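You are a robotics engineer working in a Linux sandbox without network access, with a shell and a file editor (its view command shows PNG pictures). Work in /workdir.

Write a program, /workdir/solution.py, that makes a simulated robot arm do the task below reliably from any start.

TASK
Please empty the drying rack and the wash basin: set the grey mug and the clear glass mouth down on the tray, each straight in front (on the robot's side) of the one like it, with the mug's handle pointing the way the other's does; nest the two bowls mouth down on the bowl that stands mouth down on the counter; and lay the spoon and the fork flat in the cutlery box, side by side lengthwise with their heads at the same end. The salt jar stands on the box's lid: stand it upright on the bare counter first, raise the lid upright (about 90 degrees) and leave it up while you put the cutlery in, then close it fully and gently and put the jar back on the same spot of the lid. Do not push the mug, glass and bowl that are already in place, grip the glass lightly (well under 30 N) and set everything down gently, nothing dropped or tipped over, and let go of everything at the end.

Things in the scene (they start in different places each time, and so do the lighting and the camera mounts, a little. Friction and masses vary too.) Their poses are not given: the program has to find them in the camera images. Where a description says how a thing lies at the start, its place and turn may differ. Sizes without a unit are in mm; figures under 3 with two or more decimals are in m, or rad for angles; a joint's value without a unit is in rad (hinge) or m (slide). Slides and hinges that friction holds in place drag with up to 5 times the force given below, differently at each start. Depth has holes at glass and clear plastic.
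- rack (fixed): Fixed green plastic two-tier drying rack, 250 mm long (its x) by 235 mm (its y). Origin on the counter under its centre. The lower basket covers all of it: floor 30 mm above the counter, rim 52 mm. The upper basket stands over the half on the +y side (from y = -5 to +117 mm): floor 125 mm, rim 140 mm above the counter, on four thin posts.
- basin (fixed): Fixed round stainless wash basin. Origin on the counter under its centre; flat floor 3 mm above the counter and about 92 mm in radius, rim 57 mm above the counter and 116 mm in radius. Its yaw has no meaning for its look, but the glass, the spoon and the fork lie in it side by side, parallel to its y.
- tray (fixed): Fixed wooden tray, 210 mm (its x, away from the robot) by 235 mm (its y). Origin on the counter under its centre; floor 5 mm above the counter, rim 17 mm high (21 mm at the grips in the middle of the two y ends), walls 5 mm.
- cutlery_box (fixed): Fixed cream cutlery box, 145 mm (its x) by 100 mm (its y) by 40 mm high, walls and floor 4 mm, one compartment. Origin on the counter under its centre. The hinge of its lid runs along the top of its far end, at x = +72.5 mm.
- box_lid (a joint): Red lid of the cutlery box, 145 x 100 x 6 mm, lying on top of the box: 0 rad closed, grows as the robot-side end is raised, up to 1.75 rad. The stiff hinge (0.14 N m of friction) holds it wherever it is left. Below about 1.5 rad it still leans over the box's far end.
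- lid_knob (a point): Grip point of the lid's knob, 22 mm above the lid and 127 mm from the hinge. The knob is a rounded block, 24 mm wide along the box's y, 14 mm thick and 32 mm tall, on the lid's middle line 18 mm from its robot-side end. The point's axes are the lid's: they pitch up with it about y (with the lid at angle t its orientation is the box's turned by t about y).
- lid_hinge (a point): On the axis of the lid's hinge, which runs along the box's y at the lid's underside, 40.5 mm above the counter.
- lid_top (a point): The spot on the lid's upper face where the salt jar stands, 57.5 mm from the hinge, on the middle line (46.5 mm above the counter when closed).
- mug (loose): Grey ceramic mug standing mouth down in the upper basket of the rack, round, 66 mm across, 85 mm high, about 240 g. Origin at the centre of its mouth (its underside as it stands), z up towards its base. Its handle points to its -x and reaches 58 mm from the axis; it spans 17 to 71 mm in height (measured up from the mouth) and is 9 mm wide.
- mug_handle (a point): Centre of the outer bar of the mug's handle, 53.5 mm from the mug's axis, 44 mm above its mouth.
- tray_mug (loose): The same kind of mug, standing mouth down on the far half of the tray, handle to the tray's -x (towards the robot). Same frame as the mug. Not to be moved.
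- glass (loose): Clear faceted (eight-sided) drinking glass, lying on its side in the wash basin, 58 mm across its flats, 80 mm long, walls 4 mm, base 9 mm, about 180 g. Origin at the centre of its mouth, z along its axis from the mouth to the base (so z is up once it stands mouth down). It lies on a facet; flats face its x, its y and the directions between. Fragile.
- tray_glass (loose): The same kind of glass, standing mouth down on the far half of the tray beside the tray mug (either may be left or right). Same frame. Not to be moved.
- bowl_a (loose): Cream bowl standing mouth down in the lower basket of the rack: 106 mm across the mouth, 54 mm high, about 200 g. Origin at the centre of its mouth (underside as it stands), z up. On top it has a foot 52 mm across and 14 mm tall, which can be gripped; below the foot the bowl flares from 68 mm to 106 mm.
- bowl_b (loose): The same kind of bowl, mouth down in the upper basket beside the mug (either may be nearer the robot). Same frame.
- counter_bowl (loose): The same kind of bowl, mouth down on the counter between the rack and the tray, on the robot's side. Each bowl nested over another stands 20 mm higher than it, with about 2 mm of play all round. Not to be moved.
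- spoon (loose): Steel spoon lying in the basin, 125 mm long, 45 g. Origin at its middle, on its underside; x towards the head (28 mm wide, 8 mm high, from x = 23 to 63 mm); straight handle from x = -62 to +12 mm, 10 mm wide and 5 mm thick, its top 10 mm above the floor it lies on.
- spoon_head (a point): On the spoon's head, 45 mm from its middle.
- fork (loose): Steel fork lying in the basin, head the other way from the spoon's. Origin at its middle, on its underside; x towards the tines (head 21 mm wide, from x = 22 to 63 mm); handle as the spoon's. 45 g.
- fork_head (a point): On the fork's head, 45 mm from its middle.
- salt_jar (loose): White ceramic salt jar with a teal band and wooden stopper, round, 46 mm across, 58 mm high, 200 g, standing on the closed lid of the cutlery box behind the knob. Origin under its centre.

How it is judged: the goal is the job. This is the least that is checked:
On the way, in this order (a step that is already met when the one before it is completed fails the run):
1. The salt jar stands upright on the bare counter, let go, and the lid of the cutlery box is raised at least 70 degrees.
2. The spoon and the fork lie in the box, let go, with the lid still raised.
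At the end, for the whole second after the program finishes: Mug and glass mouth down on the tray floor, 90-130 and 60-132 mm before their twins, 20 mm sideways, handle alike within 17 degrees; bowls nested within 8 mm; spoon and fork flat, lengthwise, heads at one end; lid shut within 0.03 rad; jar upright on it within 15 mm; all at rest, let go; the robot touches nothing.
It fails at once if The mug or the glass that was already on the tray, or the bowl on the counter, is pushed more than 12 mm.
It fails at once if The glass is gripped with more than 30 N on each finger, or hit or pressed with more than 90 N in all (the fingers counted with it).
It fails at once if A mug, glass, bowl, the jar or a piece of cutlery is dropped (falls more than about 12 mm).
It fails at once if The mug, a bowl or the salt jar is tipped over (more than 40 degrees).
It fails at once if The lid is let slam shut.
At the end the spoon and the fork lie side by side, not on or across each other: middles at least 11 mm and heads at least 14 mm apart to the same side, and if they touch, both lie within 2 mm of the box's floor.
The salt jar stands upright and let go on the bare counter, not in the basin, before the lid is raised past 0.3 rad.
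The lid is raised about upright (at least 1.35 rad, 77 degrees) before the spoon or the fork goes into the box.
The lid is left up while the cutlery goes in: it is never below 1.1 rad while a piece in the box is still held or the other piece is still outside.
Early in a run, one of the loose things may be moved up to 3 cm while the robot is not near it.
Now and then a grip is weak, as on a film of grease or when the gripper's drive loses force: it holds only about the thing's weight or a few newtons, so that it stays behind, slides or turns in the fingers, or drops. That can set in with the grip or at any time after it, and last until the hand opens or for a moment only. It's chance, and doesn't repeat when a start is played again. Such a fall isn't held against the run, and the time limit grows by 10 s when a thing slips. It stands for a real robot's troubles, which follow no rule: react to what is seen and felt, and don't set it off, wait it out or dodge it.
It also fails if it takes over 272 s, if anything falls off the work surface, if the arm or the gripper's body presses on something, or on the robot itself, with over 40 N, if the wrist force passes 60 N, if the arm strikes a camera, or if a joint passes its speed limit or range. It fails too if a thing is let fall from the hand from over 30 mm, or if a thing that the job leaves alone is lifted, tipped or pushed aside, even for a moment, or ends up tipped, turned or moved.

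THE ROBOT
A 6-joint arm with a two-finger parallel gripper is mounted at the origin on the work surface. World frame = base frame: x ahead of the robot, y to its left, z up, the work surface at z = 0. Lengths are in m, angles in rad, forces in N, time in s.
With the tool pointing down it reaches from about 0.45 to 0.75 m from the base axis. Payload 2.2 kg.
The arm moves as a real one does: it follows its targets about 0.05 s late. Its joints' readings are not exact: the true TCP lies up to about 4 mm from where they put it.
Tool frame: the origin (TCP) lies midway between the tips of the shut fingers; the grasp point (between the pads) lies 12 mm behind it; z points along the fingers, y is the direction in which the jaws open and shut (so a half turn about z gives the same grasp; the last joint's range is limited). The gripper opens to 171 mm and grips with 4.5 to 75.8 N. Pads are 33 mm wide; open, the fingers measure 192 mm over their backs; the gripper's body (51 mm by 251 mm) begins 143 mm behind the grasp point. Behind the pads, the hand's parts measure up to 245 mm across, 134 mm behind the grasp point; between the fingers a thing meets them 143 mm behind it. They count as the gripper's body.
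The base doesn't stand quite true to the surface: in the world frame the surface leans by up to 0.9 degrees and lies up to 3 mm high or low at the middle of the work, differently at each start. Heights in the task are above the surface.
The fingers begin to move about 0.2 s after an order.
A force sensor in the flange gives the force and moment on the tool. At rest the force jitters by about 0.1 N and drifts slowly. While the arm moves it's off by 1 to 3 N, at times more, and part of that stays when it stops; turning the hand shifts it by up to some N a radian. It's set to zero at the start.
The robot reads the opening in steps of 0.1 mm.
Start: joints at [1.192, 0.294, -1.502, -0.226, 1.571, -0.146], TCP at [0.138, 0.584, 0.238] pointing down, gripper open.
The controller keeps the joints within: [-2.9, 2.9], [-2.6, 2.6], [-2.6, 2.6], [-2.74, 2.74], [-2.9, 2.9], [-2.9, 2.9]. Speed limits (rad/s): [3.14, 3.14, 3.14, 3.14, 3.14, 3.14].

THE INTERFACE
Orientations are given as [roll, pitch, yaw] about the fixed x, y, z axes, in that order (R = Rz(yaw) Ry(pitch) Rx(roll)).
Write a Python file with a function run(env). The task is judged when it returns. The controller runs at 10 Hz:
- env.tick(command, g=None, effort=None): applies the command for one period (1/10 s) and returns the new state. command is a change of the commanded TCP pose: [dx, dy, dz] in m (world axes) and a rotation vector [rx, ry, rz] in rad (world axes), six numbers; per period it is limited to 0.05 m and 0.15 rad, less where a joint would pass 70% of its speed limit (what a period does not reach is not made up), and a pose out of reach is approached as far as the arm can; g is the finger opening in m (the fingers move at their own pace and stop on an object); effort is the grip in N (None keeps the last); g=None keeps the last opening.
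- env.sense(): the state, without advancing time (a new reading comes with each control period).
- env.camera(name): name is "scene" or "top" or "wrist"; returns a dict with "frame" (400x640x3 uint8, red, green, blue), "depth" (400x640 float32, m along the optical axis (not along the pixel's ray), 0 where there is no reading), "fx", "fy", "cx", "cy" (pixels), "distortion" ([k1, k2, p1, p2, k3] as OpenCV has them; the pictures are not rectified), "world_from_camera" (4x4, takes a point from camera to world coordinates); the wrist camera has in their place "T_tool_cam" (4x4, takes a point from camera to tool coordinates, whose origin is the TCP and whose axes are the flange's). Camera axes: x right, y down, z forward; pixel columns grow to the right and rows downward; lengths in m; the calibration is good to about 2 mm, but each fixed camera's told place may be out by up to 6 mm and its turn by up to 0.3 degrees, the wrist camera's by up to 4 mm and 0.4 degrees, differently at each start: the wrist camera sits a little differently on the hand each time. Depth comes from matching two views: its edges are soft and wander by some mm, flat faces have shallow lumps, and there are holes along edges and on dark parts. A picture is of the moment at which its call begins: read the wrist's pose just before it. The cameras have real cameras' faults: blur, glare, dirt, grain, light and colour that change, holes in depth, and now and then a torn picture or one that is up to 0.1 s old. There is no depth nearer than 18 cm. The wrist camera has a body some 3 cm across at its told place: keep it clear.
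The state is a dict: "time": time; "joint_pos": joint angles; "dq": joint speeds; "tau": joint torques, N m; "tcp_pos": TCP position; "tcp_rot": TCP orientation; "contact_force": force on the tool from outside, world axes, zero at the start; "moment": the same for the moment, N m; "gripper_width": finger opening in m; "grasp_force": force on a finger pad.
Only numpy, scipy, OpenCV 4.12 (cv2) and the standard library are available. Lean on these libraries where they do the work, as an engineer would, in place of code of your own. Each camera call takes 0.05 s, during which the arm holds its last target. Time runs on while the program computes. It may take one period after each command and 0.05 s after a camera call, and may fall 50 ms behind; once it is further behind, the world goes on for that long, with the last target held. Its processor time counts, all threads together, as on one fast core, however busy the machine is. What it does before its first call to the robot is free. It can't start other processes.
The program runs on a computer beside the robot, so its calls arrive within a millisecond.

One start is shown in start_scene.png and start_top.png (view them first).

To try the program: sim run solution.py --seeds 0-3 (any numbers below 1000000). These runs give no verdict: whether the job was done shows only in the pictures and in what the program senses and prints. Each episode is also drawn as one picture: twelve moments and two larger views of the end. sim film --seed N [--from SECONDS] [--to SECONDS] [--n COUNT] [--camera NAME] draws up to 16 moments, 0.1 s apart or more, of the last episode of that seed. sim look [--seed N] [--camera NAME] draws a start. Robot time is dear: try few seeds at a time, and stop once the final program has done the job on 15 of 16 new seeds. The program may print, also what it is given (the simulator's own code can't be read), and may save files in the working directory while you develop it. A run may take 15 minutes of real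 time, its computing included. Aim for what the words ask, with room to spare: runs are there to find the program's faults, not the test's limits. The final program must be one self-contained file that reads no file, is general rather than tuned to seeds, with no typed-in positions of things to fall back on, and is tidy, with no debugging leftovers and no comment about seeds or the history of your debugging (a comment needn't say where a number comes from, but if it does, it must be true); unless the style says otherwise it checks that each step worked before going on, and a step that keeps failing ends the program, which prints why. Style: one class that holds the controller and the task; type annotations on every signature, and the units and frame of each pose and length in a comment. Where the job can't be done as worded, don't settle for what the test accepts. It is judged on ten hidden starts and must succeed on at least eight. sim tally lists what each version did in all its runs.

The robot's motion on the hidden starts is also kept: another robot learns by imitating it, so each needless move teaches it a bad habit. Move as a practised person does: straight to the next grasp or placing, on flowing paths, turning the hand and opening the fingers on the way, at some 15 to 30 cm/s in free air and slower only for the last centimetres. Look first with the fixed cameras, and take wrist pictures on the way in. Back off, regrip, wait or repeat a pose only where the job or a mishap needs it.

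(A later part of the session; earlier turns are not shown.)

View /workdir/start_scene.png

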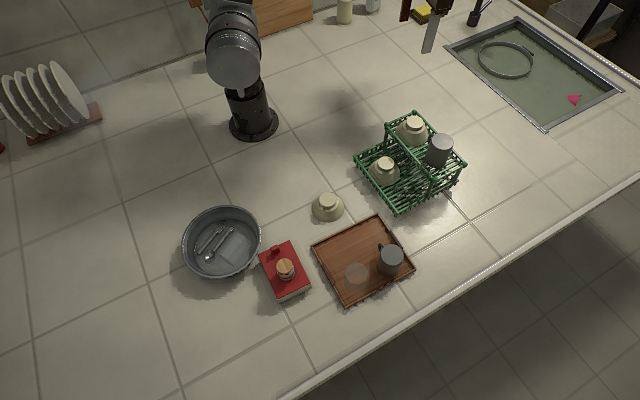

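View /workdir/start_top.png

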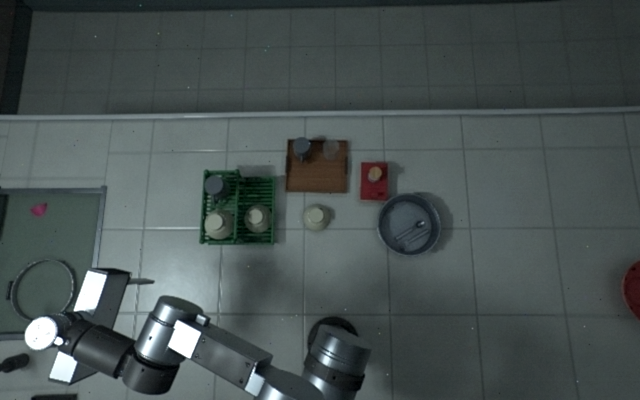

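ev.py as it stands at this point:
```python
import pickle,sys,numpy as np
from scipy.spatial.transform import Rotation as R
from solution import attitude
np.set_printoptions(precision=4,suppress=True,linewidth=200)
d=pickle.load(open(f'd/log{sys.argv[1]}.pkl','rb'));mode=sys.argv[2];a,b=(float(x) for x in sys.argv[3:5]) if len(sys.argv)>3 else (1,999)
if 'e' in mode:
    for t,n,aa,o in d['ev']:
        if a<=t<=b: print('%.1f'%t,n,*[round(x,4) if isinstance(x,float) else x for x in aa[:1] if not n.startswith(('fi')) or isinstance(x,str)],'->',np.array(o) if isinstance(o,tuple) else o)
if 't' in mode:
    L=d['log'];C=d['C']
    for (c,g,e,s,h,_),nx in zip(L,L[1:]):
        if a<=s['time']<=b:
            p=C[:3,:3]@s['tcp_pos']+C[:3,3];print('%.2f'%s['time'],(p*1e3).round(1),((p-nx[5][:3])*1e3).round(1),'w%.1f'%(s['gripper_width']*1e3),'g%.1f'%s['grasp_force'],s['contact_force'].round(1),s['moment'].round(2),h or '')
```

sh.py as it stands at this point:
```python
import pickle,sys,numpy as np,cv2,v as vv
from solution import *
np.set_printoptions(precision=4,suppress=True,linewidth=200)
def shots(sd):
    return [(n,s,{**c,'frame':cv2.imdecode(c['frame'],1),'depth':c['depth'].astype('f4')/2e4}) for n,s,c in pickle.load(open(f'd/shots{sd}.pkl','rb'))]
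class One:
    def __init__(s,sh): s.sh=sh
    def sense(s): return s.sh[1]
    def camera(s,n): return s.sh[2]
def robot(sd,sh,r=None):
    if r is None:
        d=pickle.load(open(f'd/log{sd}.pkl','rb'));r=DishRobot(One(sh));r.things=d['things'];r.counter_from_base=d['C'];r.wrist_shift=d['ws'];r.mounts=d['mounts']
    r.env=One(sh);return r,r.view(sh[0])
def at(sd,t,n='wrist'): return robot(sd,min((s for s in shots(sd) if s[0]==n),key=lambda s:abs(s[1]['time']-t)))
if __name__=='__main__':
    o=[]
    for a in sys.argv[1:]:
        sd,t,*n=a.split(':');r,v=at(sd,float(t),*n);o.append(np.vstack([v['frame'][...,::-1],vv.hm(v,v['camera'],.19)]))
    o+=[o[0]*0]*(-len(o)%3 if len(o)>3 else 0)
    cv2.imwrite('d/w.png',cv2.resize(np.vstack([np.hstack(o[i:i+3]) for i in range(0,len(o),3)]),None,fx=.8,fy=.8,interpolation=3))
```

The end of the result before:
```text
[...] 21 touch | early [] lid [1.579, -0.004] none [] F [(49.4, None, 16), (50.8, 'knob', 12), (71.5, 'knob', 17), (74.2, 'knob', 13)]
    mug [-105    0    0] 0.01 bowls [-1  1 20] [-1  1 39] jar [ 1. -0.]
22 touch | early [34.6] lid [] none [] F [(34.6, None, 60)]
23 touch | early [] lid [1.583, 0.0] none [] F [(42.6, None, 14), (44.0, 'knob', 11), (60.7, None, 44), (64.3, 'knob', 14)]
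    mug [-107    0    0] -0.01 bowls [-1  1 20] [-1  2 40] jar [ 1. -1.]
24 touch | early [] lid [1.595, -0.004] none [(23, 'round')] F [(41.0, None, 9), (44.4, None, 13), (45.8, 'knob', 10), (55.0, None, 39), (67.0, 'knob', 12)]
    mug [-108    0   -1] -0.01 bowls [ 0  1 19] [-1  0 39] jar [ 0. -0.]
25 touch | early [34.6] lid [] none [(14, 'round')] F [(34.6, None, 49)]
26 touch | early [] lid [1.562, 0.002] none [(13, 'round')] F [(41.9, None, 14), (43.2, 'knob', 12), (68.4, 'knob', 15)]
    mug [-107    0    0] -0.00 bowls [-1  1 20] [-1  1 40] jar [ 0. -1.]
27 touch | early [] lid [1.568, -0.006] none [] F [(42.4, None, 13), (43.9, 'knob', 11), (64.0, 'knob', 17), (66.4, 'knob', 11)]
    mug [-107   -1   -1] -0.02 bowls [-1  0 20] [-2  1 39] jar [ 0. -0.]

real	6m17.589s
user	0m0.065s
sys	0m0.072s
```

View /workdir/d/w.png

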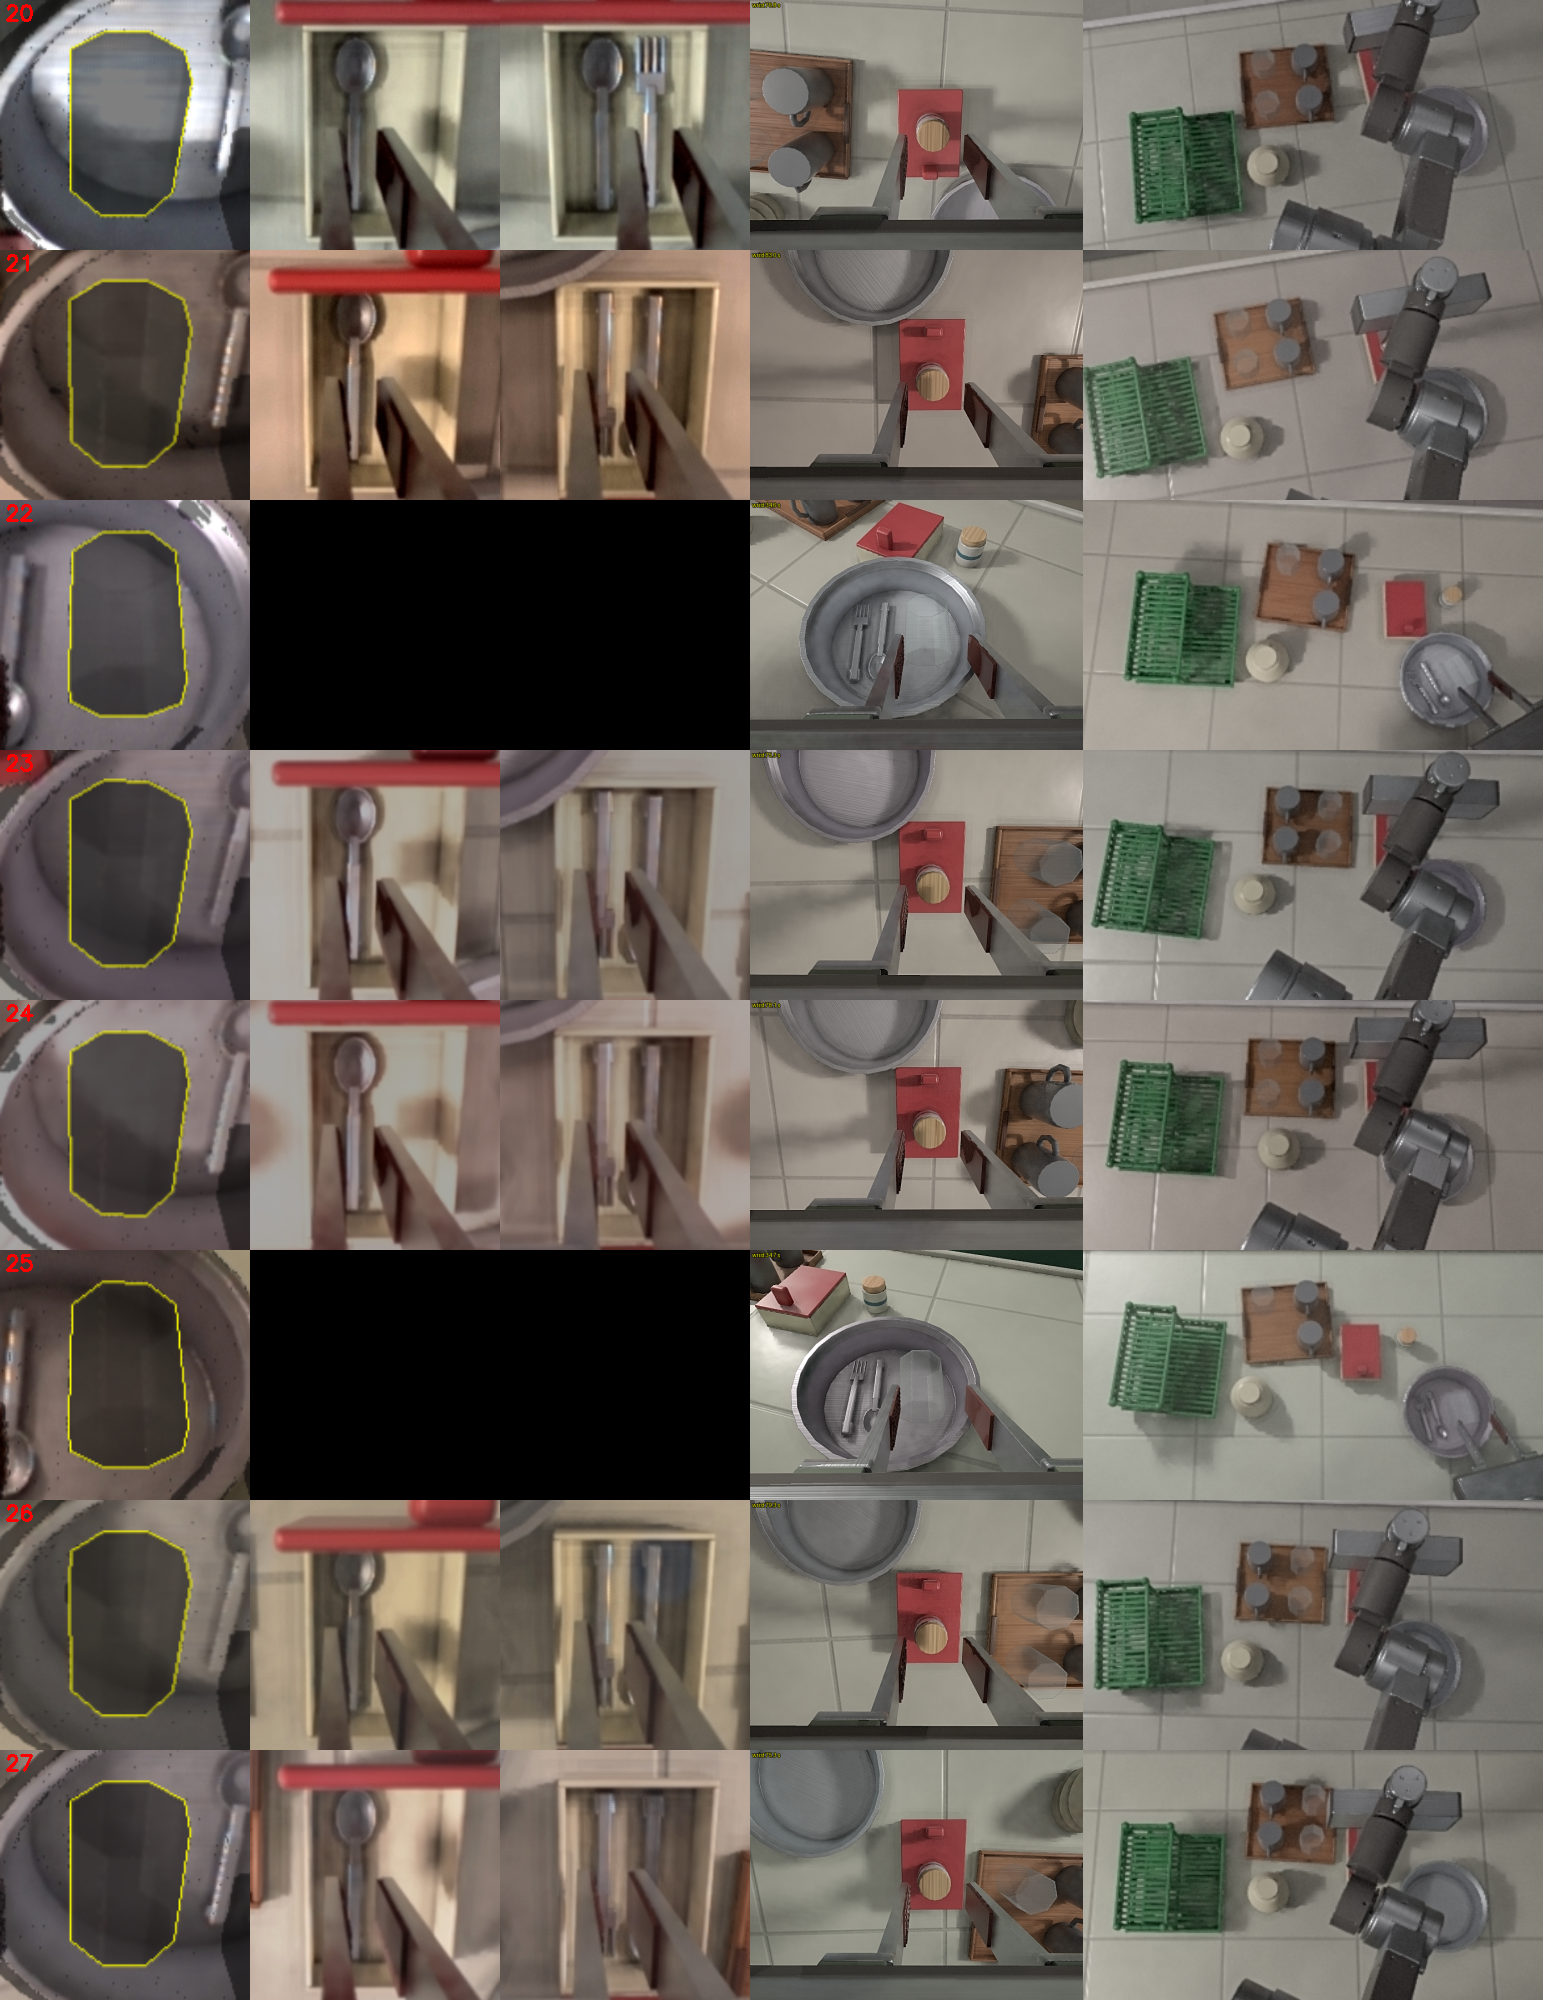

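```bash
cd /workdir; python3 ev.py 23 t 59.5 60.9; python3 ev.py 24 t 53.8 55.2; python3 ev.py 26 t 47.3 48; python3 ev.py 21 t 4.9 6.1;  python3 ev.py 21 t 49.1 49.7; for s in 22 25; do python3 ev.py $s e 30 40 | grep plan; done
cat > a8.py <<'E'
from sh import *
for sd in (20,21,23,24,26,27):
    d=pickle.load(open(f'd/log{sd}.pkl','rb'));e=[x for x in d['ev'] if x[1]=='look' and x[2]==['cutlery']][0]
    r,v=at(sd,e[0]);b=r.things['basin'];p=r.points_near(v,b,.14)-b[:3];rr=np.hypot(p[:,0],p[:,1]);m=(abs(p[:,2]-.03)<.015)&(rr<.115)
    o=least_squares(lambda x:np.hypot(*(p[m,:2]-x[:2]).T)-x[2]-x[3]*p[m,2],[0,0,.09,.3],loss='cauchy',f_scale=.001).x;rr=np.hypot(*(p[:,:2]-o[:2]).T)
    print(o,[(a,int(np.percentile(p[abs(rr*1e3-a)<1,2],70)*1e3)) for a in range(90,122,3)])
E
python3 a8.py
```

```text
59.57 [ 584.3 -262.3   14.3] [-0.1  0.1  0.5] w9.9 g16.0 [-9.3  4.3 -0.5] [-0.03  0.01 -0.33] piece
59.67 [ 584.7 -262.5   13.3] [ 0.3 -0.1  0.5] w9.9 g16.0 [-10.2   4.3  -0.5] [-0.06 -0.01 -0.36] piece
59.77 [ 585.2 -262.8   13.2] [ 0.8 -0.4  1.5] w9.9 g16.0 [-9.6  4.5 -0.4] [-0.05 -0.03 -0.37] piece
59.87 [ 585.1 -262.8   12.2] [ 0.8 -0.4  1.5] w9.9 g16.0 [-9.1  4.2 -0.5] [-0.05 -0.02 -0.34] piece
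59.97 [ 585.  -262.7   10.9] [ 0.6 -0.3  1.2] w9.9 g16.0 [-9.4  4.9 -0.1] [-0.06 -0.02 -0.34] piece
60.07 [ 585.1 -262.8   10. ] [ 0.7 -0.4  1.3] w9.9 g16.0 [-10.4   4.8   2.3] [-0.01  0.1  -0.36] piece
60.17 [ 585.4 -262.9    9.3] [ 1.  -0.5  1.6] w9.9 g16.0 [-9.4  4.3  2.1] [-0.06 -0.05 -0.36] piece
60.27 [ 585.3 -262.9    8.2] [ 0.9 -0.5  1.4] w9.9 g16.0 [-8.9  4.9  1.6] [-0.07 -0.04 -0.34] piece
60.37 [ 585.9 -263.4    8. ] [ 1.5 -1.   2.3] w9.9 g16.8 [-9.9  4.9  6.5] [-0.03  0.16 -0.33] piece
60.47 [ 586.1 -263.5    8. ] [ 1.7 -1.1  0.6] w9.9 g16.0 [-9.5  4.7  6. ] [-0.17 -0.09 -0.35] 
60.57 [ 585.4 -263.     8. ] [ 1.  -0.7  0.6] w9.9 g16.3 [-9.9  3.6  3.9] [-0.16 -0.06 -0.36] 
60.67 [ 585.6 -259.5    8. ] [1.2 2.8 0.6] w17.3 g16.4 [-30.9  24.3  33.3] [ 5.15  6.41 -0.64] 
60.77 [ 585.  -259.2    8.3] [ 0.6  3.2 -2.8] w20.5 g0.0 [-7.1  6.1 -0.1] [ 0.21 -0.27 -0.35] 
60.87 [ 582.1 -261.6   12. ] [-2.3  0.8 -7. ] w21.0 g0.0 [-8.7  4.8 -1.1] [-0.09  0.01 -0.33] 
53.83 [ 615.1 -185.3   16.4] [-0.1  0.   0.5] w9.9 g13.5 [ 1.8  2.9 -1.5] [-0.03  0.05 -0.07] piece
53.92 [ 615.5 -185.5   15.4] [ 0.3 -0.1  0.5] w9.9 g13.5 [ 2.2  2.1 -0.5] [-0.04  0.04 -0.06] piece
54.02 [ 616.1 -185.7   15.4] [ 0.8 -0.3  1.5] w9.9 g13.5 [1.9 2.9 0.2] [-0.04  0.   -0.08] piece
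54.12 [ 616.  -185.6   14.4] [ 0.8 -0.3  1.4] w9.9 g13.5 [ 1.2  2.2 -0.5] [-0.03  0.03 -0.08] piece
54.23 [ 615.9 -185.6   13.1] [ 0.7 -0.3  1.2] w9.9 g13.5 [ 1.7  2.2 -0.2] [-0.05  0.03 -0.08] piece
54.33 [ 616.1 -185.7   12.4] [ 0.9 -0.4  1.4] w9.9 g13.5 [1.3 1.5 1.3] [ 0.01  0.11 -0.06] piece
54.42 [ 616.2 -185.7   11.5] [ 1.  -0.4  1.5] w9.9 g13.5 [1.6 1.8 1.7] [-0.01  0.01 -0.07] piece
54.52 [ 616.1 -185.7   10.3] [ 0.9 -0.4  1.4] w9.9 g13.5 [2.3 2.1 1.9] [-0.06 -0.01 -0.08] piece
54.62 [ 616.2 -185.9    9.5] [ 1.  -0.5  1.6] w9.9 g13.2 [2.3 2.5 2.2] [-0.06  0.07 -0.08] piece
54.73 [ 617.1 -186.3    9.5] [ 1.8 -0.9  2.5] w9.9 g14.2 [0.9 2.2 8. ] [-0.03  0.22 -0.06] piece
54.83 [ 617.2 -186.4    9.5] [ 2.  -1.   0.8] w9.9 g13.0 [2.8 1.7 7.1] [-0.17 -0.07 -0.07] 
54.92 [ 616.4 -185.9    9.5] [ 1.2 -0.6  0.8] w9.9 g13.5 [1.6 2.1 3.6] [-0.14 -0.01 -0.07] 
55.02 [ 616.5 -182.4    9.5] [1.2 3.  0.8] w17.3 g14.7 [-19.4  16.7  29.6] [ 4.02  5.99 -0.2 ] 
55.12 [ 615.6 -182.5    9.8] [ 0.4  2.8 -2.7] w20.5 g0.0 [3.1 1.1 0.2] [-0.21 -0.1  -0.07] 
47.33 [ 400.8 -302.3   10.3] [ 0.5 -0.2  0.3] w24.1 g0.0 [-0.5  0.5 -1.1] [ 0.01  0.05 -0.01] 
47.42 [ 401.1 -302.6   10.6] [ 0.7 -0.5  0.7] w23.9 g0.0 [-0.6  0.2 -0. ] [-0.06 -0.01 -0.02] 
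47.52 [ 400.9 -302.4   10.4] [ 0.6 -0.2  0.5] w16.1 g0.0 [-1.   0.6 -0. ] [-0.01  0.02 -0.02] 
47.62 [ 400.9 -302.5   10.5] [ 0.6 -0.3  0.6] w9.9 g16.0 [-0.9  0.3  0.4] [-0.04  0.03 -0.01] 
47.73 [ 400.9 -302.5   10.5] [ 0.6 -0.3  0.6] w9.9 g16.0 [-0.5  0.3 -0. ] [-0.06 -0.   -0.01] 
47.83 [ 400.2 -301.8   10.9] [-0.1  0.3 -1.7] w10.0 g3.4 [-1.4 -0.9 -1.6] [-0.04  0.08  0.02] piece
47.92 [ 399.7 -301.4   15. ] [-0.6  0.8 -3.8] w9.9 g3.0 [-1.2  0.4 -3. ] [-0.05  0.05  0.  ] piece
4.90 [539.3 427.2 158. ] [ 0.4 -0.1  0.5] w78.2 g0.0 [ 0.4 -1.1 -0.3] [-0.    0.02  0.03] 
5.00 [539.5 427.4 158.5] [0.6 0.1 0.9] w66.0 g1.5 [ 2.2 -1.6 -0.2] [ 0.46 -0.39  0.03] 
5.10 [539.5 427.3 158.4] [0.6 0.1 0.9] w65.7 g20.0 [-0.1 -1.7  1.7] [-0.05  0.17  0.05] 
5.20 [539.1 427.1 158.4] [ 0.2 -0.2 -1.7] w65.7 g20.0 [ 1.  -1.6 -0.2] [ 0.19 -0.21  0.05] mug
5.30 [537.5 426.  160.2] [-1.4 -1.3 -6.2] w65.8 g13.2 [ 0.1 -2.5 -4. ] [0.05 0.   0.06] mug
5.40 [538.4 426.3 169.9] [-0.5 -1.  -6.3] w65.8 g13.1 [-0.6 -1.  -0. ] [-0.16  0.02  0.05] mug
5.50 [539.5 427.  183.3] [ 0.7 -0.2 -4.2] w65.7 g13.0 [-0.9 -1.4 -1. ] [-0.13  0.02  0.06] mug
5.65 [541.3 428.3 192.3] [2.5 1.  5.8] w65.4 g20.0 [-1.2 -0.6  7.4] [ 0.15 -0.66  0.03] mug
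5.75 [541.4 428.4 191.9] [2.6 1.1 3.6] w65.4 g20.0 [ 1.7 -1.1  6.7] [ 0.35 -0.43  0.01] 
5.85 [541.1 428.2 192. ] [2.2 1.  3.6] w65.4 g20.0 [ 1.7 -1.1  5. ] [ 0.56 -0.42  0.01] 
5.95 [539.2 427.2 189.1] [ 0.3 -0.1  0.7] w73.2 g0.0 [-0.4 -2.3 -0.3] [0.03 0.01 0.06] 
6.05 [539.4 427.  189.2] [ 0.5 -0.3  0.8] w83.6 g0.0 [-0.1 -2.6  0.2] [ 0.01 -0.04  0.05] 
49.10 [ 494.5 -252.2   53.2] [0.2 0.4 0.1] w23.8 g32.0 [-4.6  2.4  2.5] [ 0.48  0.54 -0.03] 
49.20 [ 494.5 -252.2   53.2] [0.1 0.4 0.1] w23.8 g32.0 [-4.7  2.4  3.3] [ 0.53  0.68 -0.03] 
49.30 [ 494.5 -252.1   53.8] [-0.7  0.5 -2.9] w23.8 g32.0 [ 4.1 -3.3 -8.8] [-1.23 -1.89 -0.06] knob
49.40 [ 495.7 -252.    59.1] [-2.6  0.5 -6.3] w23.8 g32.0 [  4.   -4.7 -12. ] [-1.47 -1.69 -0.01] knob
49.50 [ 498.7 -251.9   69.2] [-5.2  0.6 -8.9] w23.8 g32.0 [  0.7  -3.7 -10.6] [-1.12 -0.6   0.02] knob
49.60 [ 504.6 -251.7   82.2] [-6.6  0.7 -8.8] w23.8 g32.0 [-4.9  0.4 -7.7] [-0.37  0.84 -0.01] knob
49.70 [ 512.1 -251.4   94.5] [-7.5  0.8 -8.6] w23.8 g32.0 [-7.4  2.4 -6.6] [-0.01  1.57  0.03] knob
32.2 plan_glass [0.5763 0.0616 0.0051] -> [0.7854 3.1416 0.     1.0472]
32.2 plan_glass [0.5891 0.0892 0.0142] -> [0.8727 3.1416 0.     1.0472]
[0.0045 0.0028 0.0933 0.2025] [(90, 2), (93, 3), (96, 15), (99, 30), (102, 44), (105, 49), (108, 53), (111, 56), (114, 55), (117, 50), (120, 44)]
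[0.0005 0.0017 0.0935 0.1973] [(90, 4), (93, 5), (96, 15), (99, 30), (102, 44), (105, 50), (108, 54), (111, 58), (114, 57), (117, 53), (120, 48)]
[0.0033 0.0018 0.0934 0.2069] [(90, 3), (93, 3), (96, 14), (99, 29), (102, 43), (105, 49), (108, 53), (111, 56), (114, 56), (117, 53), (120, 49)]
[0.0007 0.003  0.0936 0.2006] [(90, 3), (93, 3), (96, 14), (99, 29), (102, 43), (105, 49), (108, 53), (111, 56), (114, 56), (117, 50), (120, 46)]
[0.0041 0.0007 0.0936 0.2074] [(90, 3), (93, 3), (96, 14), (99, 28), (102, 42), (105, 49), (108, 53), (111, 56), (114, 56), (117, 53), (120, 47)]
[0.0004 0.0036 0.0935 0.199 ] [(90, 3), (93, 3), (96, 14), (99, 30), (102, 44), (105, 49), (108, 53), (111, 56), (114, 56), (117, 51), (120, 43)]
```

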